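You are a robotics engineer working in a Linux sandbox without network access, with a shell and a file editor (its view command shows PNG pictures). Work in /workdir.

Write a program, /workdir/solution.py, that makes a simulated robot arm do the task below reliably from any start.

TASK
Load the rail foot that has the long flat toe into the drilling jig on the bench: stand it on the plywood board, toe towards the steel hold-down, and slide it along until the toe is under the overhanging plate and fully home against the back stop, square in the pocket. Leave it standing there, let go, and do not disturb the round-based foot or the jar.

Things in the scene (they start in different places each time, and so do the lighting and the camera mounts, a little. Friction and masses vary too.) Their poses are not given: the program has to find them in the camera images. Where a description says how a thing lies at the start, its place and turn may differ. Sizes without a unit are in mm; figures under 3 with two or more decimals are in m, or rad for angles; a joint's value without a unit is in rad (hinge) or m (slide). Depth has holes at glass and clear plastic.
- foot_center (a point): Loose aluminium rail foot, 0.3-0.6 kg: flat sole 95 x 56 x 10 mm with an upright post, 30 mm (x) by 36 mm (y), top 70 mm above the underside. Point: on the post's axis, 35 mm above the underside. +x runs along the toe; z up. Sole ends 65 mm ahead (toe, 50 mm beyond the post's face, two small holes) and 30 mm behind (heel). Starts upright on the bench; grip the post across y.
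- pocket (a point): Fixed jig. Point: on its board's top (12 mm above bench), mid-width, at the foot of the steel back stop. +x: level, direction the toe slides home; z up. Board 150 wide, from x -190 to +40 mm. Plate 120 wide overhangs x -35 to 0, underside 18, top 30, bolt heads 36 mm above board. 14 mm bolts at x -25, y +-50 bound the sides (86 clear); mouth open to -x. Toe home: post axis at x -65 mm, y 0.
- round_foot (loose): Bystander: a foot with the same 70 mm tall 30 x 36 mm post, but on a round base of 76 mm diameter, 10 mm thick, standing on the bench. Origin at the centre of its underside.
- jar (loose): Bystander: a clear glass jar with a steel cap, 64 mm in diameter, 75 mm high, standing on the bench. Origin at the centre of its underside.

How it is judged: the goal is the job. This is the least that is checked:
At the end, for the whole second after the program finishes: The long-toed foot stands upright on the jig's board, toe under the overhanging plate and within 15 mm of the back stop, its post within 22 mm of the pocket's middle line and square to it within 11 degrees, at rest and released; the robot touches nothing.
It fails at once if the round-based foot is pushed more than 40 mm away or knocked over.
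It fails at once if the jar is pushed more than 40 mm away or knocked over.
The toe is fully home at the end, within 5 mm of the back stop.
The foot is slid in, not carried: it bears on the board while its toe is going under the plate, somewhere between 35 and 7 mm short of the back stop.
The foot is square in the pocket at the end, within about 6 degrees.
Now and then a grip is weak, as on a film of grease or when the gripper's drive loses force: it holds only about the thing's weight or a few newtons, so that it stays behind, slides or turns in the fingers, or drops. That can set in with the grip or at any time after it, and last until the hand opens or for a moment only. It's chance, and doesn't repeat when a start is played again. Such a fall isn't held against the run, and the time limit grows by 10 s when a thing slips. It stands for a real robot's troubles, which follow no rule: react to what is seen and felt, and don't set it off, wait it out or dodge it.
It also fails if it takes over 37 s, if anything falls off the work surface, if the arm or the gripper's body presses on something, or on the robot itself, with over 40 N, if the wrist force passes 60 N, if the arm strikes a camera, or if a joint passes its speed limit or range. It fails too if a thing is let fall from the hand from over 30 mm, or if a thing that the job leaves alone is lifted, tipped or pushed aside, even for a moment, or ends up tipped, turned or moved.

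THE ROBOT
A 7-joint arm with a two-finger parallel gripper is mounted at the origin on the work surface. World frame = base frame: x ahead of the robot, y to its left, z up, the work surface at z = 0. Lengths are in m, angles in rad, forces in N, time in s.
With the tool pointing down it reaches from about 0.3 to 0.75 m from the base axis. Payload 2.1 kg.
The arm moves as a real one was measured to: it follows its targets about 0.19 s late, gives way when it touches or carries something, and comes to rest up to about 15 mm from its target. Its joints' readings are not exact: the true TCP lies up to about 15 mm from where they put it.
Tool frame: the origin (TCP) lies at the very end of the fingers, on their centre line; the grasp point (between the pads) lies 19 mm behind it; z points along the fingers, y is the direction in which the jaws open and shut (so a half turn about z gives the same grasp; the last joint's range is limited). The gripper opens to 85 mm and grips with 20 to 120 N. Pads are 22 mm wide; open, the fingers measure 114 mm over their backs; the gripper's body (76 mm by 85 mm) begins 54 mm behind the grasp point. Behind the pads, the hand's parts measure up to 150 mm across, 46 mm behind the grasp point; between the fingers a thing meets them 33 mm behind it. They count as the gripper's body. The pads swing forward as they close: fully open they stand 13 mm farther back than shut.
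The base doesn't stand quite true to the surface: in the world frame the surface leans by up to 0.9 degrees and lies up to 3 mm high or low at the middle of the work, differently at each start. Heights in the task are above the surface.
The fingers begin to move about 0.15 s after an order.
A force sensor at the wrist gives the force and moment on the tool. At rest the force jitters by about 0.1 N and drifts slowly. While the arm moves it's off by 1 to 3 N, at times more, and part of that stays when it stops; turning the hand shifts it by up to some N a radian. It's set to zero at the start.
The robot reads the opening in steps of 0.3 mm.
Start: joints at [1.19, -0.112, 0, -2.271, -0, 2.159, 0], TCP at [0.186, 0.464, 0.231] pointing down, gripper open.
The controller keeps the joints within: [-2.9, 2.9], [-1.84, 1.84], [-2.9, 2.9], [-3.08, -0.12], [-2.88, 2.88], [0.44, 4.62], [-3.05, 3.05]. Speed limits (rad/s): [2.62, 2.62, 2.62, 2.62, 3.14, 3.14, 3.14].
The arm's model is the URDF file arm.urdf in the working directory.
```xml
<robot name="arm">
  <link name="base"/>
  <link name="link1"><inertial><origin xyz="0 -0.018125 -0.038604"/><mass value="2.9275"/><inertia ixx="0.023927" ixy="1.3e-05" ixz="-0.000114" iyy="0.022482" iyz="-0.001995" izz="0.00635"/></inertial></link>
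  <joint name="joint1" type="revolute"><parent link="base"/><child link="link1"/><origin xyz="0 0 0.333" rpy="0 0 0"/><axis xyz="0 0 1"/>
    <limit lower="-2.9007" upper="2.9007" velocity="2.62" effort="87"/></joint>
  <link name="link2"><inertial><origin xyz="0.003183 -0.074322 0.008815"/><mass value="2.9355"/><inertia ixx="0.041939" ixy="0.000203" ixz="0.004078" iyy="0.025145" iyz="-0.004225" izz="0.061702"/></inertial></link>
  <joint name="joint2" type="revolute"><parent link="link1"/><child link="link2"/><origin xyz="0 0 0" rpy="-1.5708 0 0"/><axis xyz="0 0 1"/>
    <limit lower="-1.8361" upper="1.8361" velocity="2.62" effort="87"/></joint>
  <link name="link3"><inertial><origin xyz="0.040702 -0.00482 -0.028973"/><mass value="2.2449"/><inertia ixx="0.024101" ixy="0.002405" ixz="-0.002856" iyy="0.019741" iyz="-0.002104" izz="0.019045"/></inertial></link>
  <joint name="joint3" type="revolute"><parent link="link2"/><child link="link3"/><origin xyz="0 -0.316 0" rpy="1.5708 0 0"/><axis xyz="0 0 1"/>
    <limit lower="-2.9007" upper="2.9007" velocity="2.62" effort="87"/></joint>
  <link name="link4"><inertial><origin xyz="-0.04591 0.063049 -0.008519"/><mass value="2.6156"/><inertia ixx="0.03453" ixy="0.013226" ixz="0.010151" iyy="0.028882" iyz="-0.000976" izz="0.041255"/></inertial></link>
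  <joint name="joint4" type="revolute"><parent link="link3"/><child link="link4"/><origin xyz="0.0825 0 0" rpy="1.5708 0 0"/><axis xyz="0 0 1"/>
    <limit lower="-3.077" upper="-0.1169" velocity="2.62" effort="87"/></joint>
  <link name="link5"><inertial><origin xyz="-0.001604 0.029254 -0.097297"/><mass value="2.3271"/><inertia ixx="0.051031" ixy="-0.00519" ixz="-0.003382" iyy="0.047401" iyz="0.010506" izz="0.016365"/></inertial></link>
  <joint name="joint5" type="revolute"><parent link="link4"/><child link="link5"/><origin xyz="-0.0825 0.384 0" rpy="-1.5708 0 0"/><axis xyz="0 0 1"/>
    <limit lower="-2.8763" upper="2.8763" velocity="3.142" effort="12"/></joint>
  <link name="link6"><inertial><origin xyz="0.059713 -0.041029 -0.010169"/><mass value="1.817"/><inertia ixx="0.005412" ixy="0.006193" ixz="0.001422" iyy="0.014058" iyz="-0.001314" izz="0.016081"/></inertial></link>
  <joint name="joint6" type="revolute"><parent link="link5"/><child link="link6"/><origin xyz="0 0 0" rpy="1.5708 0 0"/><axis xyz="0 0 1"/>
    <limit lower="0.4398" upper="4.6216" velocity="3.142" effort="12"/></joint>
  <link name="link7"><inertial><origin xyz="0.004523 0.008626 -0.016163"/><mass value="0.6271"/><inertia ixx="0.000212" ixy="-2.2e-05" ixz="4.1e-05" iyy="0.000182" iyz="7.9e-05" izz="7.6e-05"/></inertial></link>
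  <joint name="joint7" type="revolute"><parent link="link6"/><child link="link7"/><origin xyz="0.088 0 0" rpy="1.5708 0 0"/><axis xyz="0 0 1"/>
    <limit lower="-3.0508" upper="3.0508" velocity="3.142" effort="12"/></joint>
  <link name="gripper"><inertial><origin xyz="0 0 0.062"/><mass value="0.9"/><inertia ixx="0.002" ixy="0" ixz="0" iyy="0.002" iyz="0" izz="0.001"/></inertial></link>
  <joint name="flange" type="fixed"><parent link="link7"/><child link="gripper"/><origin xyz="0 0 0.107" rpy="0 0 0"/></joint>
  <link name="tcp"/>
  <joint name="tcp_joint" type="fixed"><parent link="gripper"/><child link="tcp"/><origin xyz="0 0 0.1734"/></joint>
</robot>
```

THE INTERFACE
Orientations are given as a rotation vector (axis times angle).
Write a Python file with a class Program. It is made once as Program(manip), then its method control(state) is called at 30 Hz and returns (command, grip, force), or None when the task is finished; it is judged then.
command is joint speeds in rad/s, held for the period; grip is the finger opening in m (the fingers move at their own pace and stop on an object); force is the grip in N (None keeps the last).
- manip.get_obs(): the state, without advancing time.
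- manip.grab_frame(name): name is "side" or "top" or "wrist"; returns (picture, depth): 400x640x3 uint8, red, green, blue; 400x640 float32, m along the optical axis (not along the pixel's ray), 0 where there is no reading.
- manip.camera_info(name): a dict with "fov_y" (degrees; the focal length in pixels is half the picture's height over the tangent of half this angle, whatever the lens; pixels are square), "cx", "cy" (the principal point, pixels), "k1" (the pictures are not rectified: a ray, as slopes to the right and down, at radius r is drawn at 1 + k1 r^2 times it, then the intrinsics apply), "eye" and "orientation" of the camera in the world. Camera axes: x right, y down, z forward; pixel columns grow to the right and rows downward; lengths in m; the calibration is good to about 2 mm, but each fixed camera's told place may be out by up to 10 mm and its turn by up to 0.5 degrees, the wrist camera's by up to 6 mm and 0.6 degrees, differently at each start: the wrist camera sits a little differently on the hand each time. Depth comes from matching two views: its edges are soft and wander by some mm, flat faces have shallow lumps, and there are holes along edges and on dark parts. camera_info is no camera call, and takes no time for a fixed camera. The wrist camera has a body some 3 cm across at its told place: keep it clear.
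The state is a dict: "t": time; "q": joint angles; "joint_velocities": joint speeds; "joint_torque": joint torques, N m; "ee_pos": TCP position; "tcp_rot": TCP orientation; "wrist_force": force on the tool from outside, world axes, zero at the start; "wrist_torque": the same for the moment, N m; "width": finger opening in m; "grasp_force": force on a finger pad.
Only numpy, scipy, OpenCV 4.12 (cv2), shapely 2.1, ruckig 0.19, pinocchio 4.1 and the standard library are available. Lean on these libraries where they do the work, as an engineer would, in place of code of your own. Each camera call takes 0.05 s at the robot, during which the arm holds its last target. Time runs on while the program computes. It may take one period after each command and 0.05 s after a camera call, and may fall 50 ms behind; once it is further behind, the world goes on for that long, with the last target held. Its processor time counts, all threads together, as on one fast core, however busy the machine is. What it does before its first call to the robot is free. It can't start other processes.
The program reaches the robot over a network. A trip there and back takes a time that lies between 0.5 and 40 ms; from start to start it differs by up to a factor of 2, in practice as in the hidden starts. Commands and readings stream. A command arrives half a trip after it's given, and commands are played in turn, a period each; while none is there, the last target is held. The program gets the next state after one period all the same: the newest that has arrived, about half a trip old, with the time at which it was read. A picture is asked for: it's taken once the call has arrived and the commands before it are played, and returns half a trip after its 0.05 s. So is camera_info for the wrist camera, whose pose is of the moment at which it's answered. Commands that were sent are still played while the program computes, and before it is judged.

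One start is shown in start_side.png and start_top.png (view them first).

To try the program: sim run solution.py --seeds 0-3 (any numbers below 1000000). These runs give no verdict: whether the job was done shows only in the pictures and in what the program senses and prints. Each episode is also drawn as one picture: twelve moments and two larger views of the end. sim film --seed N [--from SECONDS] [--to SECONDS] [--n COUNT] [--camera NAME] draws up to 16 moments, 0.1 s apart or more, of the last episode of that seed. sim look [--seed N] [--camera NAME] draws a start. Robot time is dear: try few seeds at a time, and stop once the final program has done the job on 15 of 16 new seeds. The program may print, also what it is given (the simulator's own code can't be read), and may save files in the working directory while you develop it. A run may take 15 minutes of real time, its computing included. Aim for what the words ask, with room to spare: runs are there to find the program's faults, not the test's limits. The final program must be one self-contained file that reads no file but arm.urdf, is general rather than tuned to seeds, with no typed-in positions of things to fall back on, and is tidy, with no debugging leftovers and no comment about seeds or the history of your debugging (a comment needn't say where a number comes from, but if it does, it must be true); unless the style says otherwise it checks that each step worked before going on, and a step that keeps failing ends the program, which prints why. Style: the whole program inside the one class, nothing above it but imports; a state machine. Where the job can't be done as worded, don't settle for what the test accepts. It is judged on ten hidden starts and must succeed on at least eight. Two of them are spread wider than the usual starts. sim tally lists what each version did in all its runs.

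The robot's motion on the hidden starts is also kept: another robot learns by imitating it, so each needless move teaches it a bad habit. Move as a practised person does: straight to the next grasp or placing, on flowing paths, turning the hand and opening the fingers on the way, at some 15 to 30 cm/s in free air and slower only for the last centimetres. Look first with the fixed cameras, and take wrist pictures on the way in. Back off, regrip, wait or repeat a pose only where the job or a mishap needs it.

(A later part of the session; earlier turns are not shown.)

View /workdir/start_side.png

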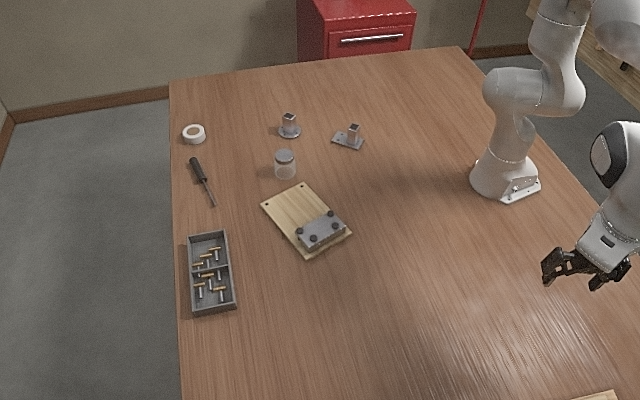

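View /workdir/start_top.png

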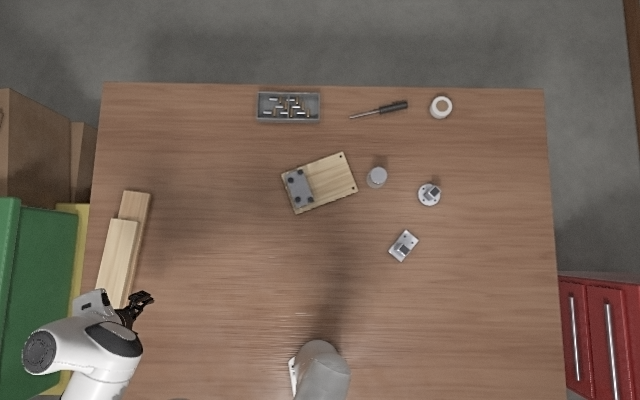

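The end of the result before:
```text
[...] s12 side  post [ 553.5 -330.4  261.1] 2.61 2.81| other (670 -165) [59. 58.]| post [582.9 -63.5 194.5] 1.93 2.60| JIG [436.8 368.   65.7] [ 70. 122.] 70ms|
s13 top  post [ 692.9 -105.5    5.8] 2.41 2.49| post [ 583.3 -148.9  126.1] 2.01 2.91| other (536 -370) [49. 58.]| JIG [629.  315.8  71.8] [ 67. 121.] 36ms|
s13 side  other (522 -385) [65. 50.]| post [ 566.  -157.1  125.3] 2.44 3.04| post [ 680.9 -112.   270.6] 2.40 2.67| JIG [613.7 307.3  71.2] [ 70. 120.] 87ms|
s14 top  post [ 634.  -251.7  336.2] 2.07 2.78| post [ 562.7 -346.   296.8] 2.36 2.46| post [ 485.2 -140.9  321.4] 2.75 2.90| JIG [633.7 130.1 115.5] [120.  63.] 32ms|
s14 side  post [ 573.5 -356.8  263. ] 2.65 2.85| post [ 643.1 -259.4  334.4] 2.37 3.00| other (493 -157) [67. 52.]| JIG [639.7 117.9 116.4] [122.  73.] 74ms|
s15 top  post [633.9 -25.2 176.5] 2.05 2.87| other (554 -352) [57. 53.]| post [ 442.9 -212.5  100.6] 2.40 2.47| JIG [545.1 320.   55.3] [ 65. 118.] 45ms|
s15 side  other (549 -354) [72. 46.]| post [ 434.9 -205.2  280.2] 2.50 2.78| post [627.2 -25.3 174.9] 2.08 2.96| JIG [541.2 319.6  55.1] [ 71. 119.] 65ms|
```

```bash
cd /workdir; cat > proto.py <<'E'
import sys; sys.path.insert(0,'/workdir')
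import numpy as np, pinocchio as pin, pickle, time, cv2
from scipy.spatial.transform import Rotation as Rot
from scipy.interpolate import BSpline
from scipy.optimize import least_squares
E
sed -n '3,$p' lib.py >> proto.py; sed -n '4,12p' per.py >> proto.py; cat >> proto.py <<'E'
DT=1/30
def Rdown(y): return Rot.from_euler('z',y).as_matrix()@np.diag([1.,-1,-1])
class Program:
    def __init__(s,m):
        s.m=m; s.model=pin.buildModelFromUrdf('arm.urdf'); s.data=s.model.createData(); s.fid=s.model.getFrameId('tcp')
        s.g=s.run(); s.log=[]; s.pics=[]; s.grip=.085; s.ph=0
    def control(s,st):
        s.st=st
        try: next(s.g)
        except StopIteration:
            pickle.dump((s.log,s.pics),open('/workdir/data/p%d.pkl'%int(s.jig[0]*1000),'wb')); print(int(s.jig[0]*1000)); return None
        q=s.q.copy(); T=pin.SE3(Rdown(s.yaw),s.p)
        for _ in range(3):
            pin.framesForwardKinematics(s.model,s.data,q); M=s.data.oMf[s.fid]
            e=np.r_[T.translation-M.translation,pin.log3(T.rotation@M.rotation.T)]
            J=pin.computeFrameJacobian(s.model,s.data,q,s.fid,pin.LOCAL_WORLD_ALIGNED)
            q=q+np.linalg.solve(np.vstack([J,np.eye(7)[2]]),np.r_[e,-q[2]])
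        v=(q-s.q)/DT; s.q=q
        s.log.append(dict(s.st,qc=q,p=s.p.copy(),yaw=s.yaw,ph=s.ph))
        return v,s.grip,80
    def pic(s):
        a=s.st; fr=s.m.grab_frame('wrist'); b=s.m.get_obs(); s.pics.append((fr,a,b,s.ph,len(s.log)))
    def move(s,pts,yaw,T,pics=()):
        s.ph+=1
        pts=np.array([s.p]+pts); n=len(pts); k=min(3,n-1)
        sp=BSpline(np.r_[[0]*k,np.linspace(0,1,n-k+1),[1]*k],pts,k); c=sp(np.linspace(0,1,200))
        L=np.r_[0,np.cumsum(np.linalg.norm(np.diff(c,axis=0),axis=1))]; y0=s.yaw; N=int(T*30)
        for i in range(1,N+1):
            u=(1-np.cos(np.pi*i/N))/2
            s.p=np.array([np.interp(u*L[-1],L,c[:,j]) for j in range(3)]); w=np.clip((u-.05)/.75,0,1); s.yaw=y0+(yaw-y0)*w*w*(3-2*w)
            if any(int(x*N)==i for x in pics): s.pic()
            yield
    def wait(s,T):
        s.ph+=1
        for _ in range(int(T*30)): yield
    def run(s):
        s.q=s.st['q'].copy(); s.p=s.st['ee_pos'].copy(); s.yaw=1.19
        s.pic(); s.pics.append(s.m.camera_info('wrist'))
        im,dp=s.m.grab_frame('top'); P=cloud(dp,s.m.camera_info('top'))
        r=np.hypot(P[...,0],P[...,1]); m=(dp>0)&(P[...,0]>.15)&(r<.9)&(r>.22)
        c,_=plane(P[m]); P[...,2]-=P[...,:2]@c[:2]+c[2]; H=P[...,2]; best=0
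        for lo,hi in((.058,.09),(.034,.054)):
          k,L=cv2.connectedComponents((m&(H>lo)&(H<hi)).astype('uint8'))
          for i in range(1,k):
            Q=P[L==i]
            if len(Q)<40: continue
            (cx,cy),sz,a=cv2.minAreaRect(Q[:,:2].astype('f4'))
            A=P[m&(np.hypot(P[...,0]-cx,P[...,1]-cy)<(.085 if lo>.05 else .22))&(H<.09)]
            if lo>.05 and max(sz)<.056:
              ys=np.arange(0,6.28,.2); sc=[np.minimum(abs(res([cx,cy,y],FOOT,A)),.008).mean() for y in ys]
              if np.median(sc)-min(sc)>best:
                best=np.median(sc)-min(sc); foot=least_squares(res,[cx,cy,ys[np.argmin(sc)]],args=(FOOT,A),loss='soft_l1',f_scale=.003,x_scale=[1,1,20]).x
            elif lo<.05 and abs(max(sz)-.12)<.02 and abs(min(sz)-.065)<.02:
              A=A[::3];ys=np.radians(a)+np.arange(4)*np.pi/2; sc=[np.minimum(abs(res([cx,cy,y],JIG,A)),.008).mean() for y in ys]
              s.jig=jig=least_squares(res,[cx,cy,ys[np.argmin(sc)]],args=(JIG,A),loss='soft_l1',f_scale=.003,x_scale=[1,1,10]).x
        s.pics.append((foot,jig))
        d=(jig[2]-foot[2]+np.pi)%(2*np.pi)-np.pi
        if d<-2.2: d+=2*np.pi
        yj=jig[2] if -.9<d<2.3 else jig[2]-np.pi
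        if d>2.3: d-=2*np.pi
        print(foot,jig,d,yj)
        f=lambda z:[foot[0],foot[1],z]
        yield from s.move([f(.23),f(.14),f(.09)],yj-d,3.6,(.55,.62,.7,.78,.86))
        yield from s.wait(.7); s.pic()
        yield from s.move([f(.034)],yj-d,.8,(.5,)); yield from s.wait(.5); s.pic()
        s.grip=0; yield from s.wait(1); s.pic()
        u=np.array([np.cos(jig[2]),np.sin(jig[2]),0]); j=lambda x,z:np.r_[jig[:2],z]+u*x
        yield from s.move([f(.08),j(-.125,.08),j(-.125,.07)],yj,2.6,(.3,.7,.8,.9))
        yield from s.wait(.7); s.pic(); f0=s.st['wrist_force'].copy(); s.ph+=1
        while s.st['wrist_force'][2]-f0[2]<5 and s.p[2]>.02: s.p=s.p-[0,0,.025*DT]; yield
        yield from s.wait(.7); s.pic(); s.ph+=1; n=0
        while (s.st['wrist_force']-f0)@u>-16 and n<100: s.p=s.p+u*.035*DT; n+=1; yield
        yield from s.wait(.7); s.pic(); s.grip=.085; yield from s.wait(.7); s.pic()
        yield from s.move([s.p+[0,0,.1]],yj,1,(.5,.8)); yield from s.wait(.5); s.pic()
E
sim run proto.py --seeds 0-1; ls data pics
```

```text
seed 0: ran (19.87 s, 0.23 s of it while the program computed)
  peaks (forces smoothed over 0.04 s; joint_speed as a share of its limit): {'wrist_N': 18.46, 'joint_speed': 0.66}
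  printed:
    [ 0.55036324 -0.10565717  2.87909101] [0.63824293 0.15791756 0.91233449] -1.9667565166201175 -2.2292581589613456
    638
seed 1: ran (19.02 s, 0.17 s of it while the program computed)
  peaks (forces smoothed over 0.04 s; joint_speed as a share of its limit): {'wrist_N': 20.99, 'joint_speed': 0.66}
  printed:
    [ 0.44049369 -0.01351159  4.45499455] [0.5481728  0.28266908 2.1273173 ] -2.327677249020089 -1.0142753532675113
    548
seed 0 drawn, picture: /workdir/pics/film_18_0.png
seed 1 drawn, picture: /workdir/pics/film_18_1.png
2 run
data:
p548.pkl
p638.pkl
s00_18503.pkl
s01_18530.pkl
s02_30797.pkl
s03_30837.pkl
s04_30883.pkl
s05_30917.pkl
s06_34148.pkl
s07_34169.pkl
s08_34514.pkl
s09_34553.pkl
s10_37751.pkl
s11_37830.pkl
s12_38136.pkl
s13_38195.pkl
s14_40726.pkl
s15_40842.pkl

pics:
film_18_0.png
film_18_1.png
```

View /workdir/pics/film_18_0.png

```bash
cd /workdir; cat > plot.py <<'E'
import numpy as np,cv2
def plot(t,series,name,marks=(),W=1600,H=200):
    out=[]
    for title,Y in series:
        Y=np.array(Y,float).reshape(len(t),-1); im=np.full((H,W,3),255,'uint8'); lo,hi=Y.min(),Y.max()+1e-9
        X=(np.array(t)-t[0])/(t[-1]-t[0])*(W-60)+50
        for s in range(int(t[0])+1,int(t[-1])+1):
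            x=int((s-t[0])/(t[-1]-t[0])*(W-60)+50); cv2.line(im,(x,0),(x,H),(230,230,230)); cv2.putText(im,str(s),(x,H-2),0,.35,(0,0,0))
        for s,l in marks:
            x=int((s-t[0])/(t[-1]-t[0])*(W-60)+50); cv2.line(im,(x,0),(x,H),(200,150,200)); cv2.putText(im,str(l),(x,24),0,.35,(150,0,150))
        f=lambda y:(H-12-(y-lo)/(hi-lo)*(H-24))
        if lo<0<hi: cv2.line(im,(50,int(f(0))),(W,int(f(0))),(180,180,180))
        for y,c in zip(Y.T,[(0,0,255),(0,160,0),(255,0,0),(0,0,0),(0,180,220),(200,0,200),(200,200,0)]):
            cv2.polylines(im,[np.c_[X,f(y)].astype('i4')],0,c,1,cv2.LINE_AA)
        cv2.putText(im,'%.3g'%hi,(0,14),0,.4,(0,0,0));cv2.putText(im,'%.3g'%lo,(0,H-10),0,.4,(0,0,0));cv2.putText(im,title,(60,12),0,.45,(0,0,0))
        cv2.line(im,(0,H-1),(W,H-1),(0,0,0)); out.append(im)
    cv2.imwrite(name,np.vstack(out))
E
cat > an.py <<'E'
import pickle,sys
from lib import *
from plot import plot
log,pics=pickle.load(open(sys.argv[1],'rb'))
G=lambda k:np.array([l[k] for l in log])
t=G('t'); ph=G('ph'); marks=[(t[i],ph[i]) for i in range(1,len(t)) if ph[i]!=ph[i-1]]
lag=lambda Y,d:np.array([np.interp(t-d,t,y) for y in Y.T]).T
v=np.gradient(G('ee_pos'),t+np.arange(len(t))*1e-6,axis=0)
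plot(t,[('pos',G('ee_pos')),('err mm (lag .2)',1000*(G('ee_pos')-lag(G('p'),.2))),('qerr',G('q')-lag(G('qc'),.2)),('v',np.clip(np.c_[v,np.linalg.norm(v,axis=1)],-.6,.6)),('F',G('wrist_force')),('M',G('wrist_torque')),('w',np.c_[G('width')*1000,G('grasp_force')])],'m.png',marks)
ims=[]
for p in pics:
    if isinstance(p,tuple) and len(p)==5:
        (im,dp),a,b,ph_,n=p; print(ph_,a['t'],b['t'],log[min(n+1,len(log)-1)]['t'],b['ee_pos'].round(3))
        ims.append(cv2.resize(im[:,:,::-1],(400,250)))
while len(ims)%4: ims.append(ims[0]*0)
cv2.imwrite('m2.png',np.vstack([np.hstack(ims[i:i+4]) for i in range(0,len(ims),4)]))
print(np.diff(t)[:70].round(4))
E
python an.py data/p638.pkl
```

View /workdir/m.png

View /workdir/m2.png

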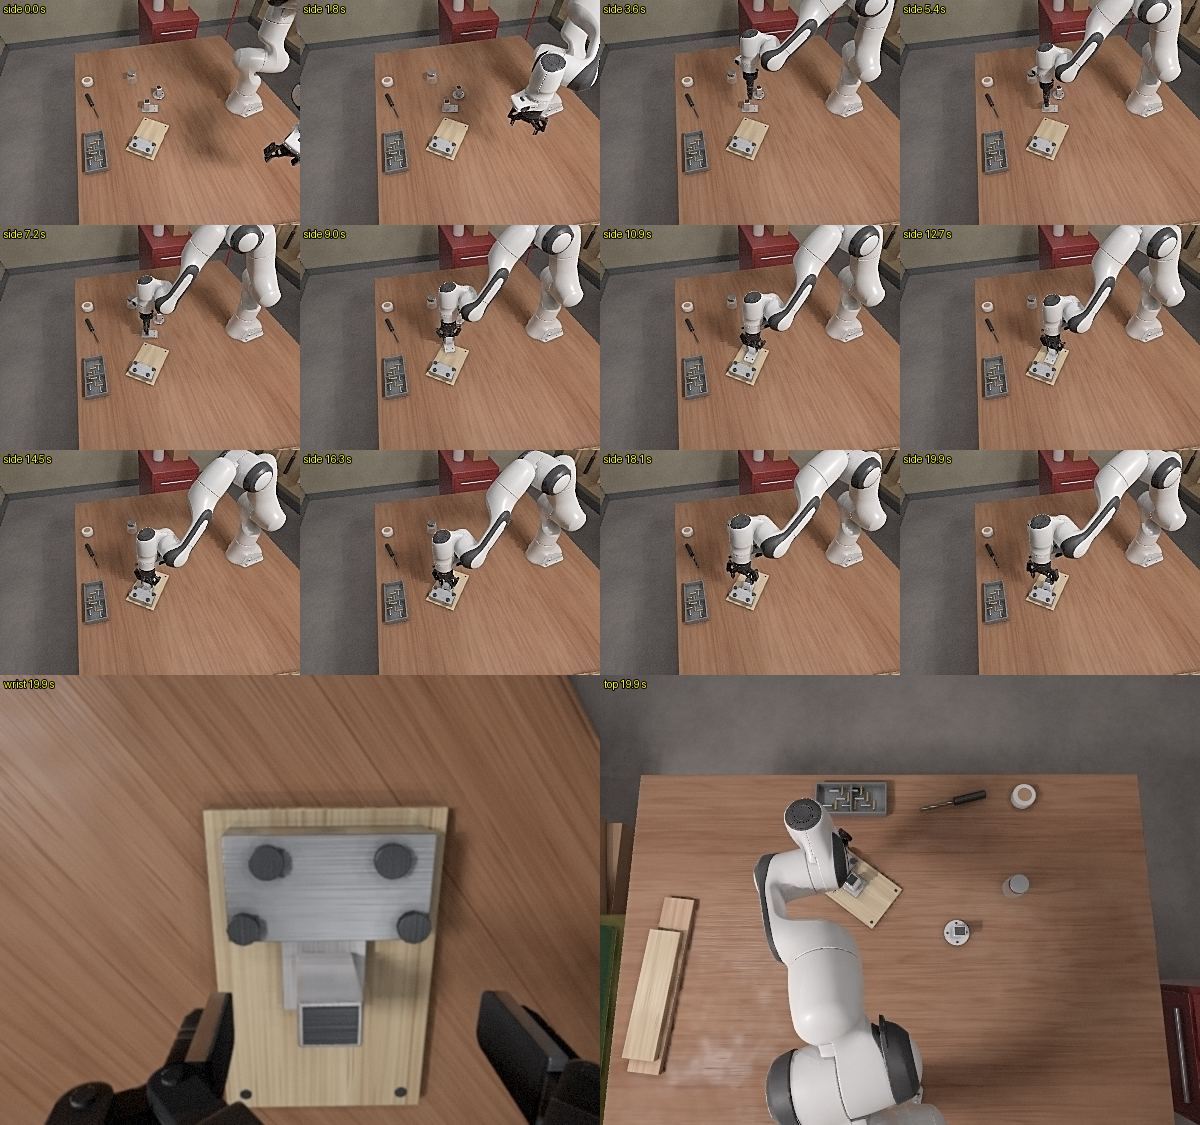

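```text
0 0.0 0.05 0.2917 [0.186 0.463 0.231]
1 2.1917 2.2417 2.275 [0.38  0.156 0.219]
1 2.475 2.525 2.5583 [0.413 0.092 0.211]
1 2.825 2.875 2.9083 [0.458 0.021 0.199]
1 3.175 3.2333 3.2667 [ 0.5   -0.042  0.177]
1 3.5 3.55 3.5833 [ 0.526 -0.083  0.15 ]
2 4.8167 4.8667 4.9 [ 0.544 -0.104  0.09 ]
3 5.2333 5.2833 5.3167 [ 0.545 -0.104  0.083]
4 6.2167 6.2667 6.3 [ 0.545 -0.104  0.033]
5 7.2667 7.325 7.3583 [ 0.546 -0.105  0.033]
6 8.0583 8.1083 8.1417 [ 0.549 -0.098  0.037]
6 9.1417 9.1917 9.225 [0.559 0.004 0.059]
6 9.4583 9.5083 9.5417 [0.558 0.028 0.059]
6 9.775 9.8333 9.8667 [0.557 0.046 0.06 ]
7 10.8333 10.8833 10.9167 [0.557 0.056 0.06 ]
9 12.2833 12.3333 12.3667 [0.552 0.056 0.05 ]
11 16.0333 16.0833 16.1167 [0.599 0.108 0.054]
12 16.7833 16.8333 16.8667 [0.617 0.138 0.053]
13 17.3 17.3583 17.3917 [0.627 0.141 0.068]
13 17.6583 17.7083 17.7417 [0.629 0.141 0.114]
14 18.4417 18.4917 18.4083 [0.628 0.14  0.146]
[0.2917 0.0333 0.0333 0.0334 0.0333 0.0333 0.0334 0.0333 0.0333 0.0334
 0.0333 0.0333 0.0334 0.0333 0.0333 0.0334 0.0333 0.0333 0.0334 0.0333
 0.0333 0.0334 0.0333 0.0333 0.0334 0.0333 0.0333 0.0334 0.0333 0.0333
 0.0334 0.0333 0.0333 0.0334 0.0333 0.0333 0.0334 0.0333 0.0333 0.0334
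 0.0333 0.0333 0.0334 0.0333 0.0333 0.0334 0.0333 0.0333 0.0334 0.0333
 0.0333 0.0334 0.0333 0.0333 0.0334 0.0333 0.0333 0.0334 0.0833 0.0333
 0.0334 0.0333 0.0333 0.0334 0.0333 0.0833 0.0334 0.0333 0.0333 0.0334]
```

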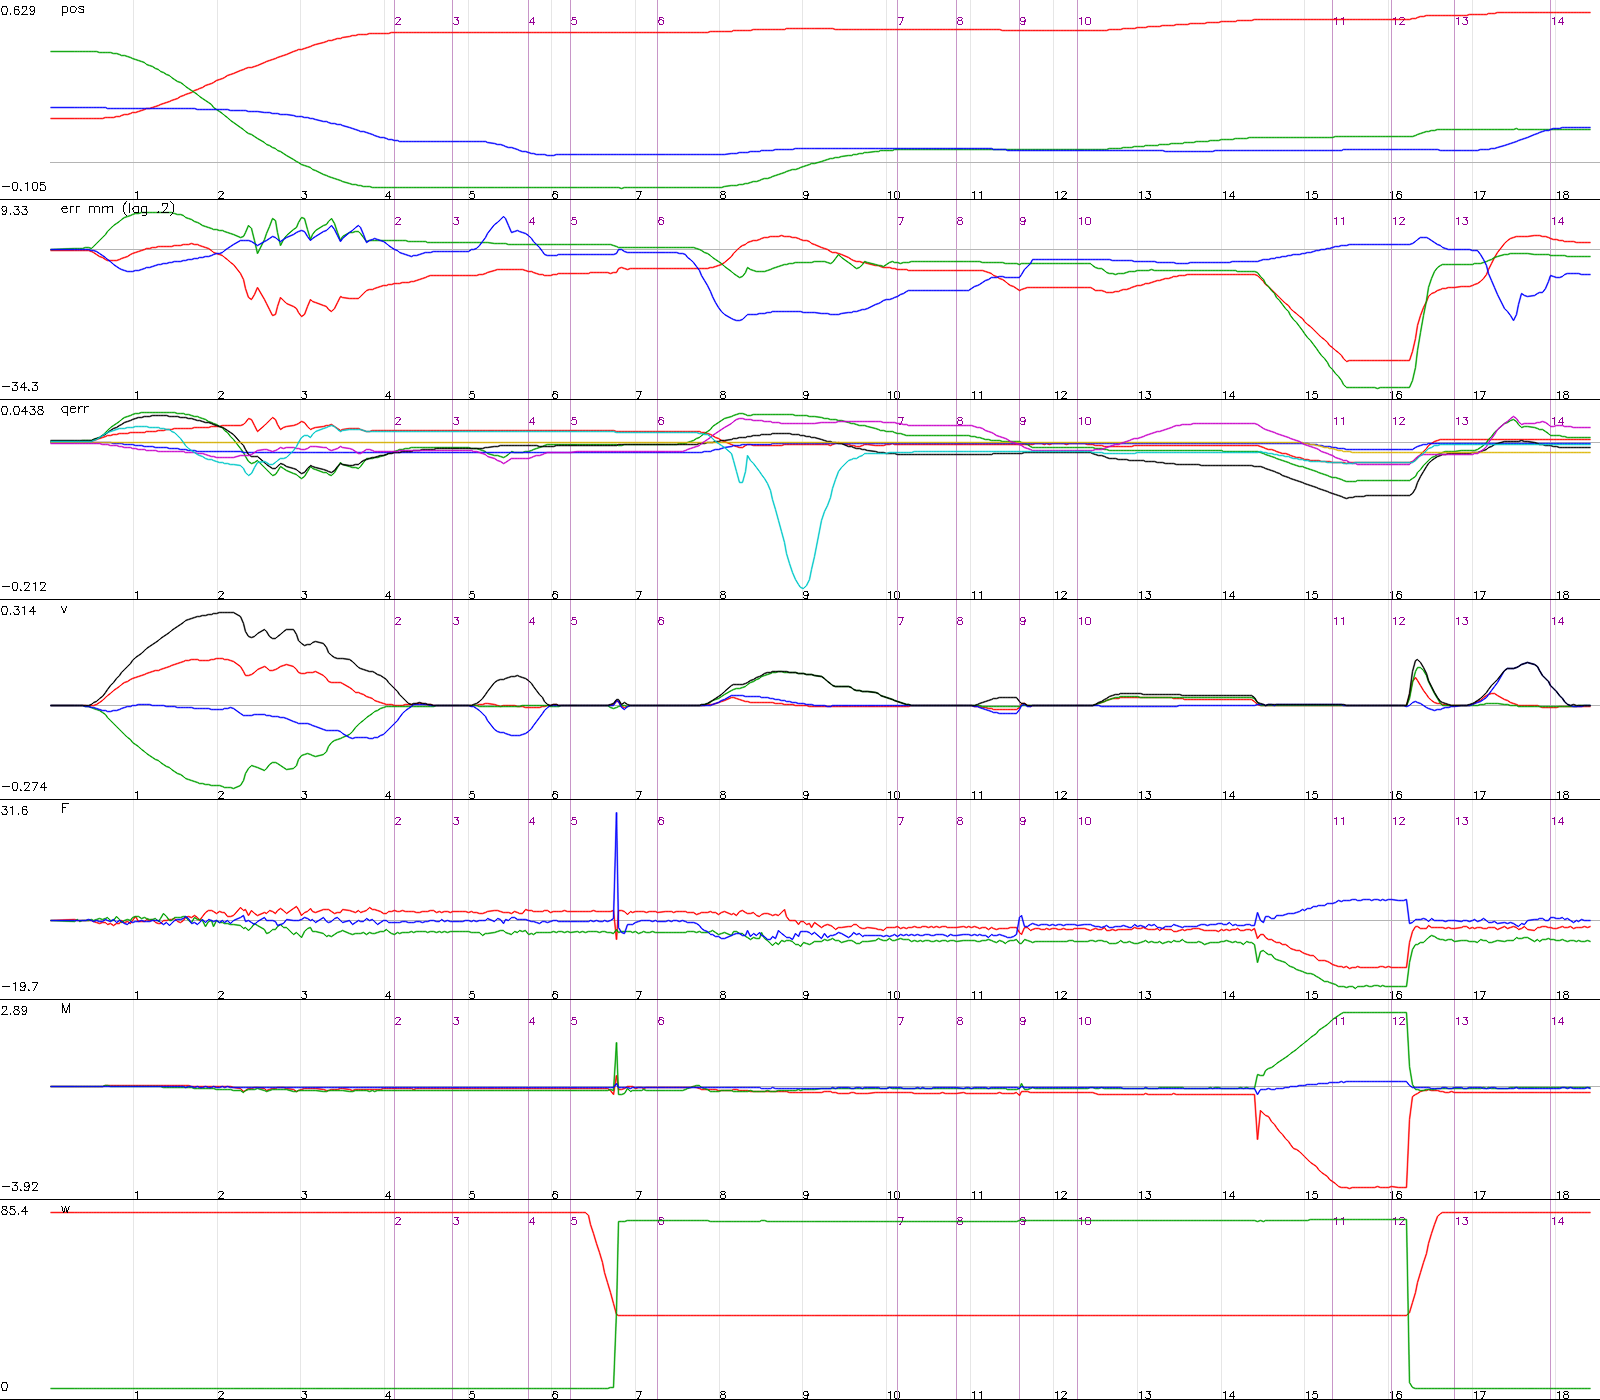

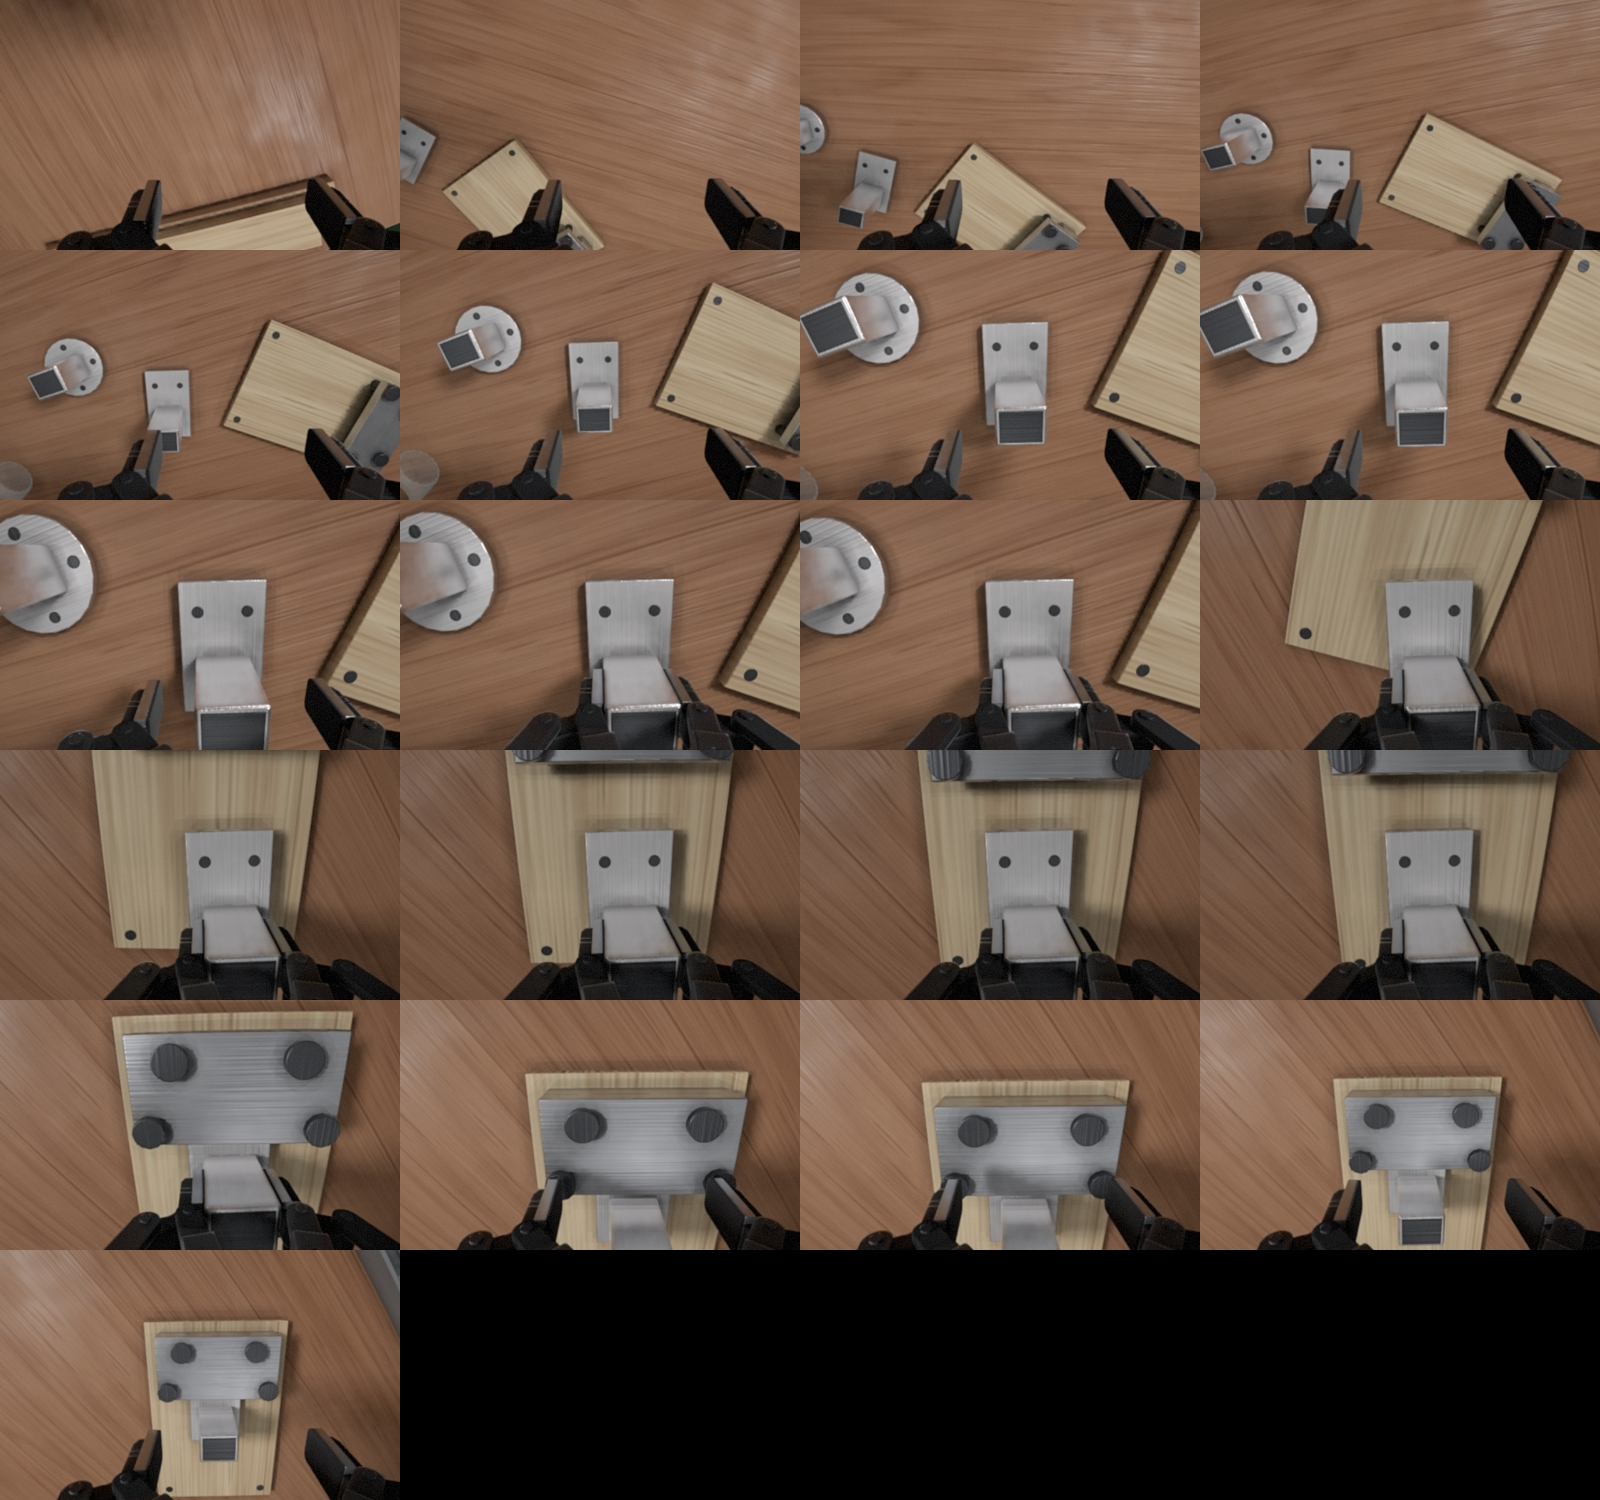

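```bash
cd /workdir; cat > idn.py <<'E'
import pickle,sys
from lib import *
from plot import plot
import pinocchio as pin
from per import *
mdl=pin.buildModelFromUrdf('arm.urdf');dat=mdl.createData();fid=mdl.getFrameId('tcp')
for f in ['data/p638.pkl','data/p548.pkl']:
  log,pics=pickle.load(open(f,'rb'))
  G=lambda k:np.array([l[k] for l in log])
  t=G('t');q=G('q');qc=G('qc');v=G('joint_velocities');ph=G('ph');F=G('wrist_force');M=G('wrist_torque')
  E=np.vstack([q[:1],qc[:-1]])-q
  for j in range(7):
    m=(abs(v[:,j])>.015)&np.isin(ph,[1,3,13])&(abs(v[:,j])<1.3)
    if m.sum()<5: continue
    A=np.c_[v[m,j],np.sign(v[m,j])]; c=np.linalg.lstsq(A,E[m,j],rcond=None)[0]
    print(j,c.round(4),(E[m,j]-A@c).std().round(4),m.sum(),abs(v[:,j]).max().round(2))
  for p in (2,4,7,9,11,14):
    i=np.where(ph==p)[0][-1]; J=pin.computeFrameJacobian(mdl,dat,q[i],fid,pin.LOCAL_WORLD_ALIGNED)
    print(p,E[i].round(4),F[i].round(1),(J[:3].T@F[i]).round(2))
  ci0=pics[1]; a0=pics[0][2]; T0=pin.SE3(pin.exp3(a0['tcp_rot']),a0['ee_pos']); mount=T0.inverse()*pin.SE3(pin.exp3(ci0['orientation']),ci0['eye'])
  foot,jig=pics[2]; print('top',foot,jig)
  for (im,dp),a,b,p,n in pics[3:]:
    if p>4: break
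    s=''
    for w in (0,1):
      qq=a['q']*(1-w)+b['q']*w; pin.framesForwardKinematics(mdl,dat,qq); C=dat.oMf[fid]*mount
      P=cloud(dp,dict(ci0,eye=C.translation,orientation=pin.log3(C.rotation)))[dp>0][::7]
      c,_=plane(P); P[:,2]-=P[:,:2]@c[:2]+c[2]; A=P[(np.hypot(*(P[:,:2]-foot[:2]).T)<.085)&(P[:,2]<.075)]
      if len(A)<50: continue
      o=least_squares(res,foot,args=(FOOT,A),loss='cauchy',f_scale=.003,x_scale=[1,1,20])
      s+=' %s z%.1f %s'%((o.x*[1000,1000,57.3]).round(1),1000*(c[:2]@foot[:2]+c[2]),(c[:2]*57.3).round(2))
    print(p,round(b['t']-a['t'],3),((b['ee_pos']-a['ee_pos'])*1000).round(1),s)
plot(t,[('v7',np.c_[v[:,6],np.gradient(qc[:,6])*30]),('E7',E[:,6]),('err',1000*(G('ee_pos')-G('p'))[:, :].clip(-.04,.04)),('F',F),('w',np.c_[G('width')*1000,G('grasp_force')])],'m.png')
ims=[cv2.resize(p[0][0][:,:,::-1],(400,250)) for p in pics[3:]]
E
python idn.py
```

View /workdir/m.png

```text
0 [0.1781 0.0156] 0.0079 93 0.77
1 [0.1976 0.0217] 0.0158 125 0.47
3 [0.2664 0.0078] 0.0114 115 0.35
5 [0.1577 0.0189] 0.0095 91 0.28
6 [0.21   0.0123] 0.0104 85 2.06
2 [-0.0169  0.0079  0.0146  0.0098 -0.      0.0118 -0.0151] [ 2.4 -3.4 -0.4] [-1.57 -0.52 -1.7   1.44 -0.32  0.82 -0.  ]
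4 [-0.0169  0.0033  0.0146  0.0053 -0.      0.0143 -0.0151] [ 2.6 -3.3 -0.2] [-1.54 -0.83 -1.75  1.69 -0.22  0.86  0.  ]
7 [ 0.0028 -0.0097  0.0015  0.0178  0.0002 -0.0246  0.0141] [-2.  -6.  -4.4] [-3.21  3.16 -3.54 -3.07 -0.53 -1.11 -0.  ]
9 [0.0027 0.0074 0.0015 0.0151 0.0002 0.0125 0.0139] [-2.4 -6.  -1.2] [-3.18  1.55 -3.54 -2.13 -0.53 -0.96  0.  ]
11 [0.0293 0.056  0.0113 0.078  0.015  0.0332 0.0299] [-13.5 -19.2   6. ] [-10.01   1.09 -10.99  -6.42  -2.16  -4.41  -0.  ]
14 [-0.0033 -0.0071  0.0025  0.0076  0.0145 -0.0211  0.0038] [-1.9 -6.   0.1] [-3.53  0.55 -3.65 -1.39 -0.92 -0.9   0.  ]
top [ 0.55036324 -0.10565717  2.87909101] [0.63824293 0.15791756 0.91233449]
1 0.05 [  7.4 -13.8  -0.7]  [ 557.9 -104.1  165.6] z15.3 [ 1.14 -0.2 ] [ 549.  -128.4  162.2] z15.0 [ 1.29 -0.23]
1 0.05 [  6.4 -10.6  -1.4]  [ 556.2 -106.7  165.1] z14.3 [ 0.96 -0.41] [ 553.4 -123.6  162.6] z13.0 [ 1.03 -0.45]
1 0.05 [  6.9 -10.8  -2.2]  [ 553.9 -110.9  164. ] z12.8 [ 0.77 -0.59] [ 557.5 -124.2  162.6] z10.5 [ 0.79 -0.62]
1 0.058 [  6.6 -10.   -4.2]  [ 552.1 -111.1  166.1] z11.5 [ 0.65 -0.71] [ 558.6 -121.3  166. ] z7.2 [ 0.67 -0.73]
1 0.05 [ 3.7 -5.2 -4.8]  [ 551.  -110.9  166. ] z10.6 [ 0.6  -0.77] [ 554.6 -116.2  166.1] z5.7 [ 0.61 -0.78]
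2 0.05 [ 0. -0.  0.]  [ 550.5 -109.6  165.9] z10.1 [ 0.58 -0.76] [ 550.5 -109.6  165.9] z10.1 [ 0.58 -0.76]
3 0.05 [ 0.3 -0.1 -2.9]  [ 550.4 -109.5  166. ] z10.0 [ 0.57 -0.75] [ 550.8 -109.6  166. ] z7.1 [ 0.6  -0.76]
4 0.05 [ 0. -0.  0.]  [ 550.5 -108.2  166.3] z10.0 [ 0.61 -0.71] [ 550.5 -108.2  166.3] z10.0 [ 0.61 -0.71]
0 [0.1847 0.0134] 0.0078 91 0.67
1 [0.1581 0.0307] 0.0141 127 0.36
3 [0.2571 0.0113] 0.0092 91 0.46
5 [0.1086 0.0362] 0.0085 90 0.53
6 [0.1875 0.0169] 0.0088 90 2.07
2 [-0.0166  0.0075  0.0117  0.0069 -0.      0.0161 -0.0163] [ 0.   0.3 -0.2] [ 0.12  0.07  0.11 -0.05  0.02 -0.01 -0.  ]
4 [-0.0166  0.0025  0.0117  0.002  -0.      0.0177 -0.0162] [0.1 0.4 0.2] [ 0.16 -0.09  0.17  0.09  0.01  0.03  0.  ]
7 [ 0.005   0.0004  0.0098  0.0379  0.0292 -0.0008  0.0166] [-3.3  2.2 -7.2] [ 1.82  5.2   2.03 -4.21  0.42 -1.29 -0.  ]
9 [-0.0026  0.0139  0.0085  0.0176  0.0185  0.0176  0.006 ] [-3.9  1.2 -0.1] [ 1.37  1.04  1.5  -1.8   0.28 -0.96 -0.  ]
11 [ 0.0396 -0.0197  0.0272 -0.0358  0.0304  0.0012  0.034 ] [  4.6 -13.8   3.7] [ -9.28  -2.25 -10.14   1.39  -1.66   0.18   0.  ]
14 [-0.0025 -0.0074  0.0045  0.0075  0.0175 -0.0239  0.0034] [-3.1  1.9 -0.1] [ 1.82  0.49  1.9  -1.06  0.47 -0.61  0.  ]
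top [ 0.44049369 -0.01351159  4.45499455] [0.5481728  0.28266908 2.1273173 ]
1 0.05 [  5.9 -11.6  -1.2]  [440.5 -13.5 255.3] z8.5 [ 0.4  -0.05] [440.5 -13.5 255.3] z7.0 [0.41 0.03]
1 0.05 [ 4.4 -9.4 -1. ]  [462.8 -26.1 257.6] z8.3 [ 0.37 -0.19] [468.5 -34.7 257.9] z7.2 [ 0.5 -0.1]
1 0.05 [ 4.3 -9.4 -3.2]  [460.7 -27.3 258.6] z8.0 [ 0.31 -0.34] [465.4 -36.5 258.7] z4.7 [ 0.39 -0.32]
1 0.058 [ 4.5 -8.1 -4.5]  [458.6 -26.5 258.2] z8.1 [ 0.24 -0.45] [463.2 -34.5 258.2] z3.5 [ 0.3  -0.45]
1 0.05 [ 2.2 -3.6 -5.1]  [458.2 -27.8 258.2] z7.1 [ 0.22 -0.48] [460.4 -31.4 258.3] z2.0 [ 0.23 -0.49]
2 0.05 [-0.  0. -0.]  [457.1 -27.4 258.1] z6.9 [ 0.21 -0.44] [457.1 -27.4 258.1] z6.9 [ 0.21 -0.44]
3 0.05 [ 0.6 -0.  -2.7]  [456.9 -27.4 257.9] z6.8 [ 0.2  -0.44] [457.6 -27.4 257.9] z4.1 [ 0.26 -0.45]
4 0.058 [ 0. -0.  0.]  [459.  -27.  256.3] z6.8 [ 0.21 -0.35] [459.  -27.  256.3] z6.8 [ 0.21 -0.35]
```

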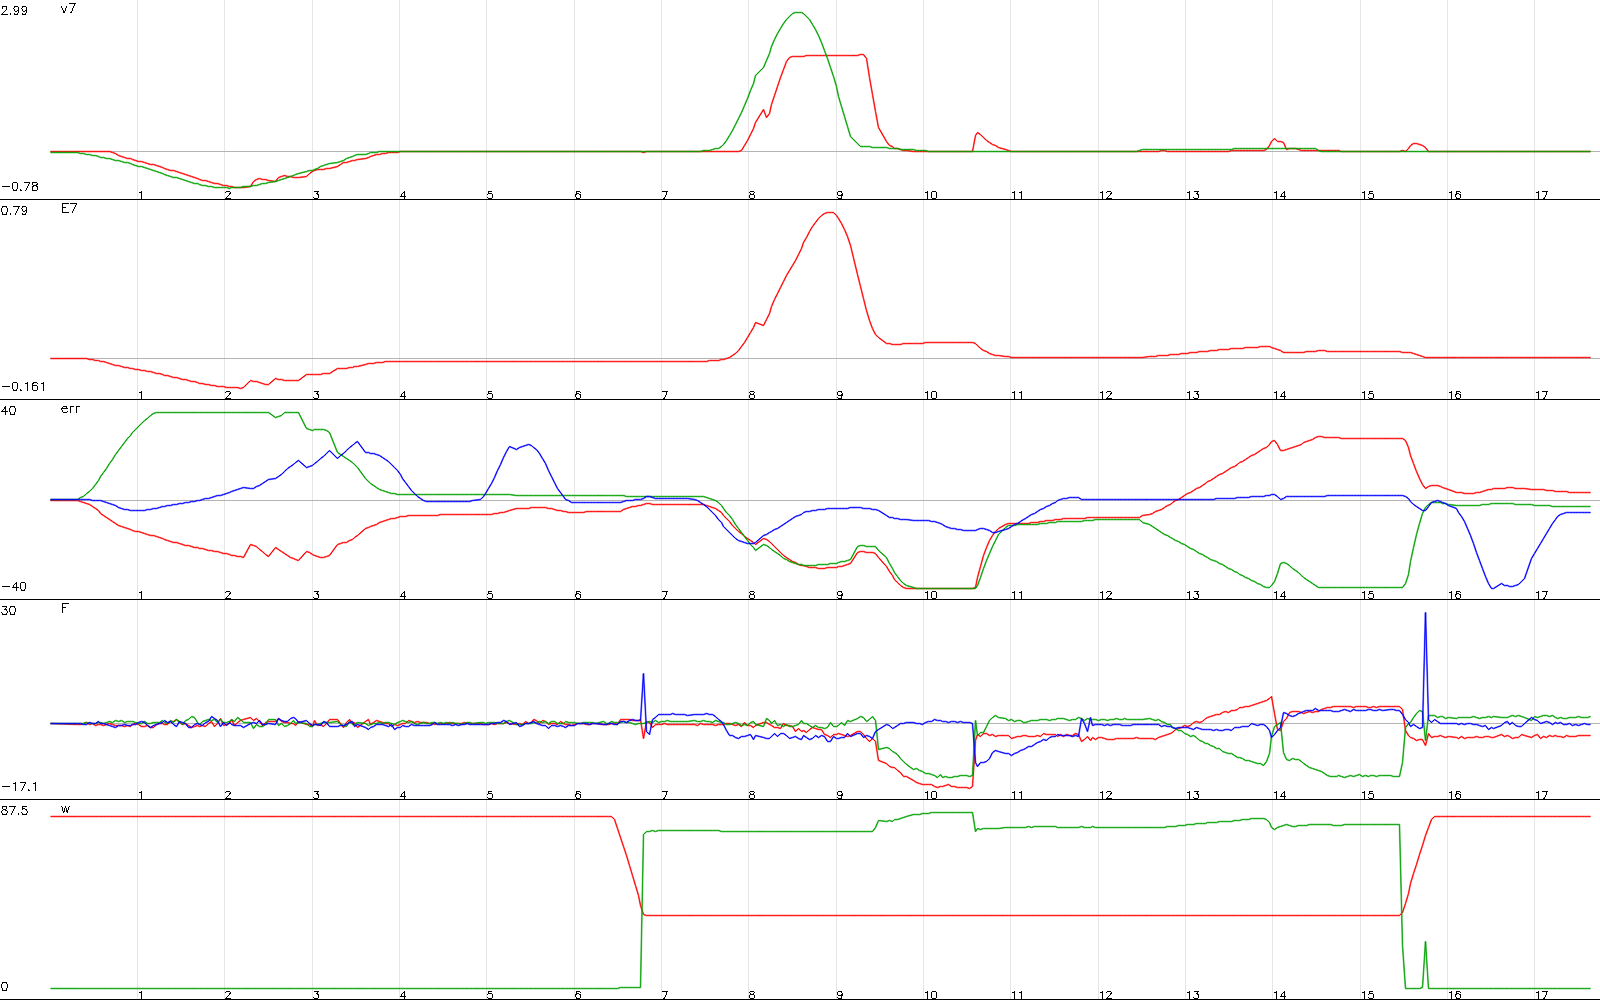

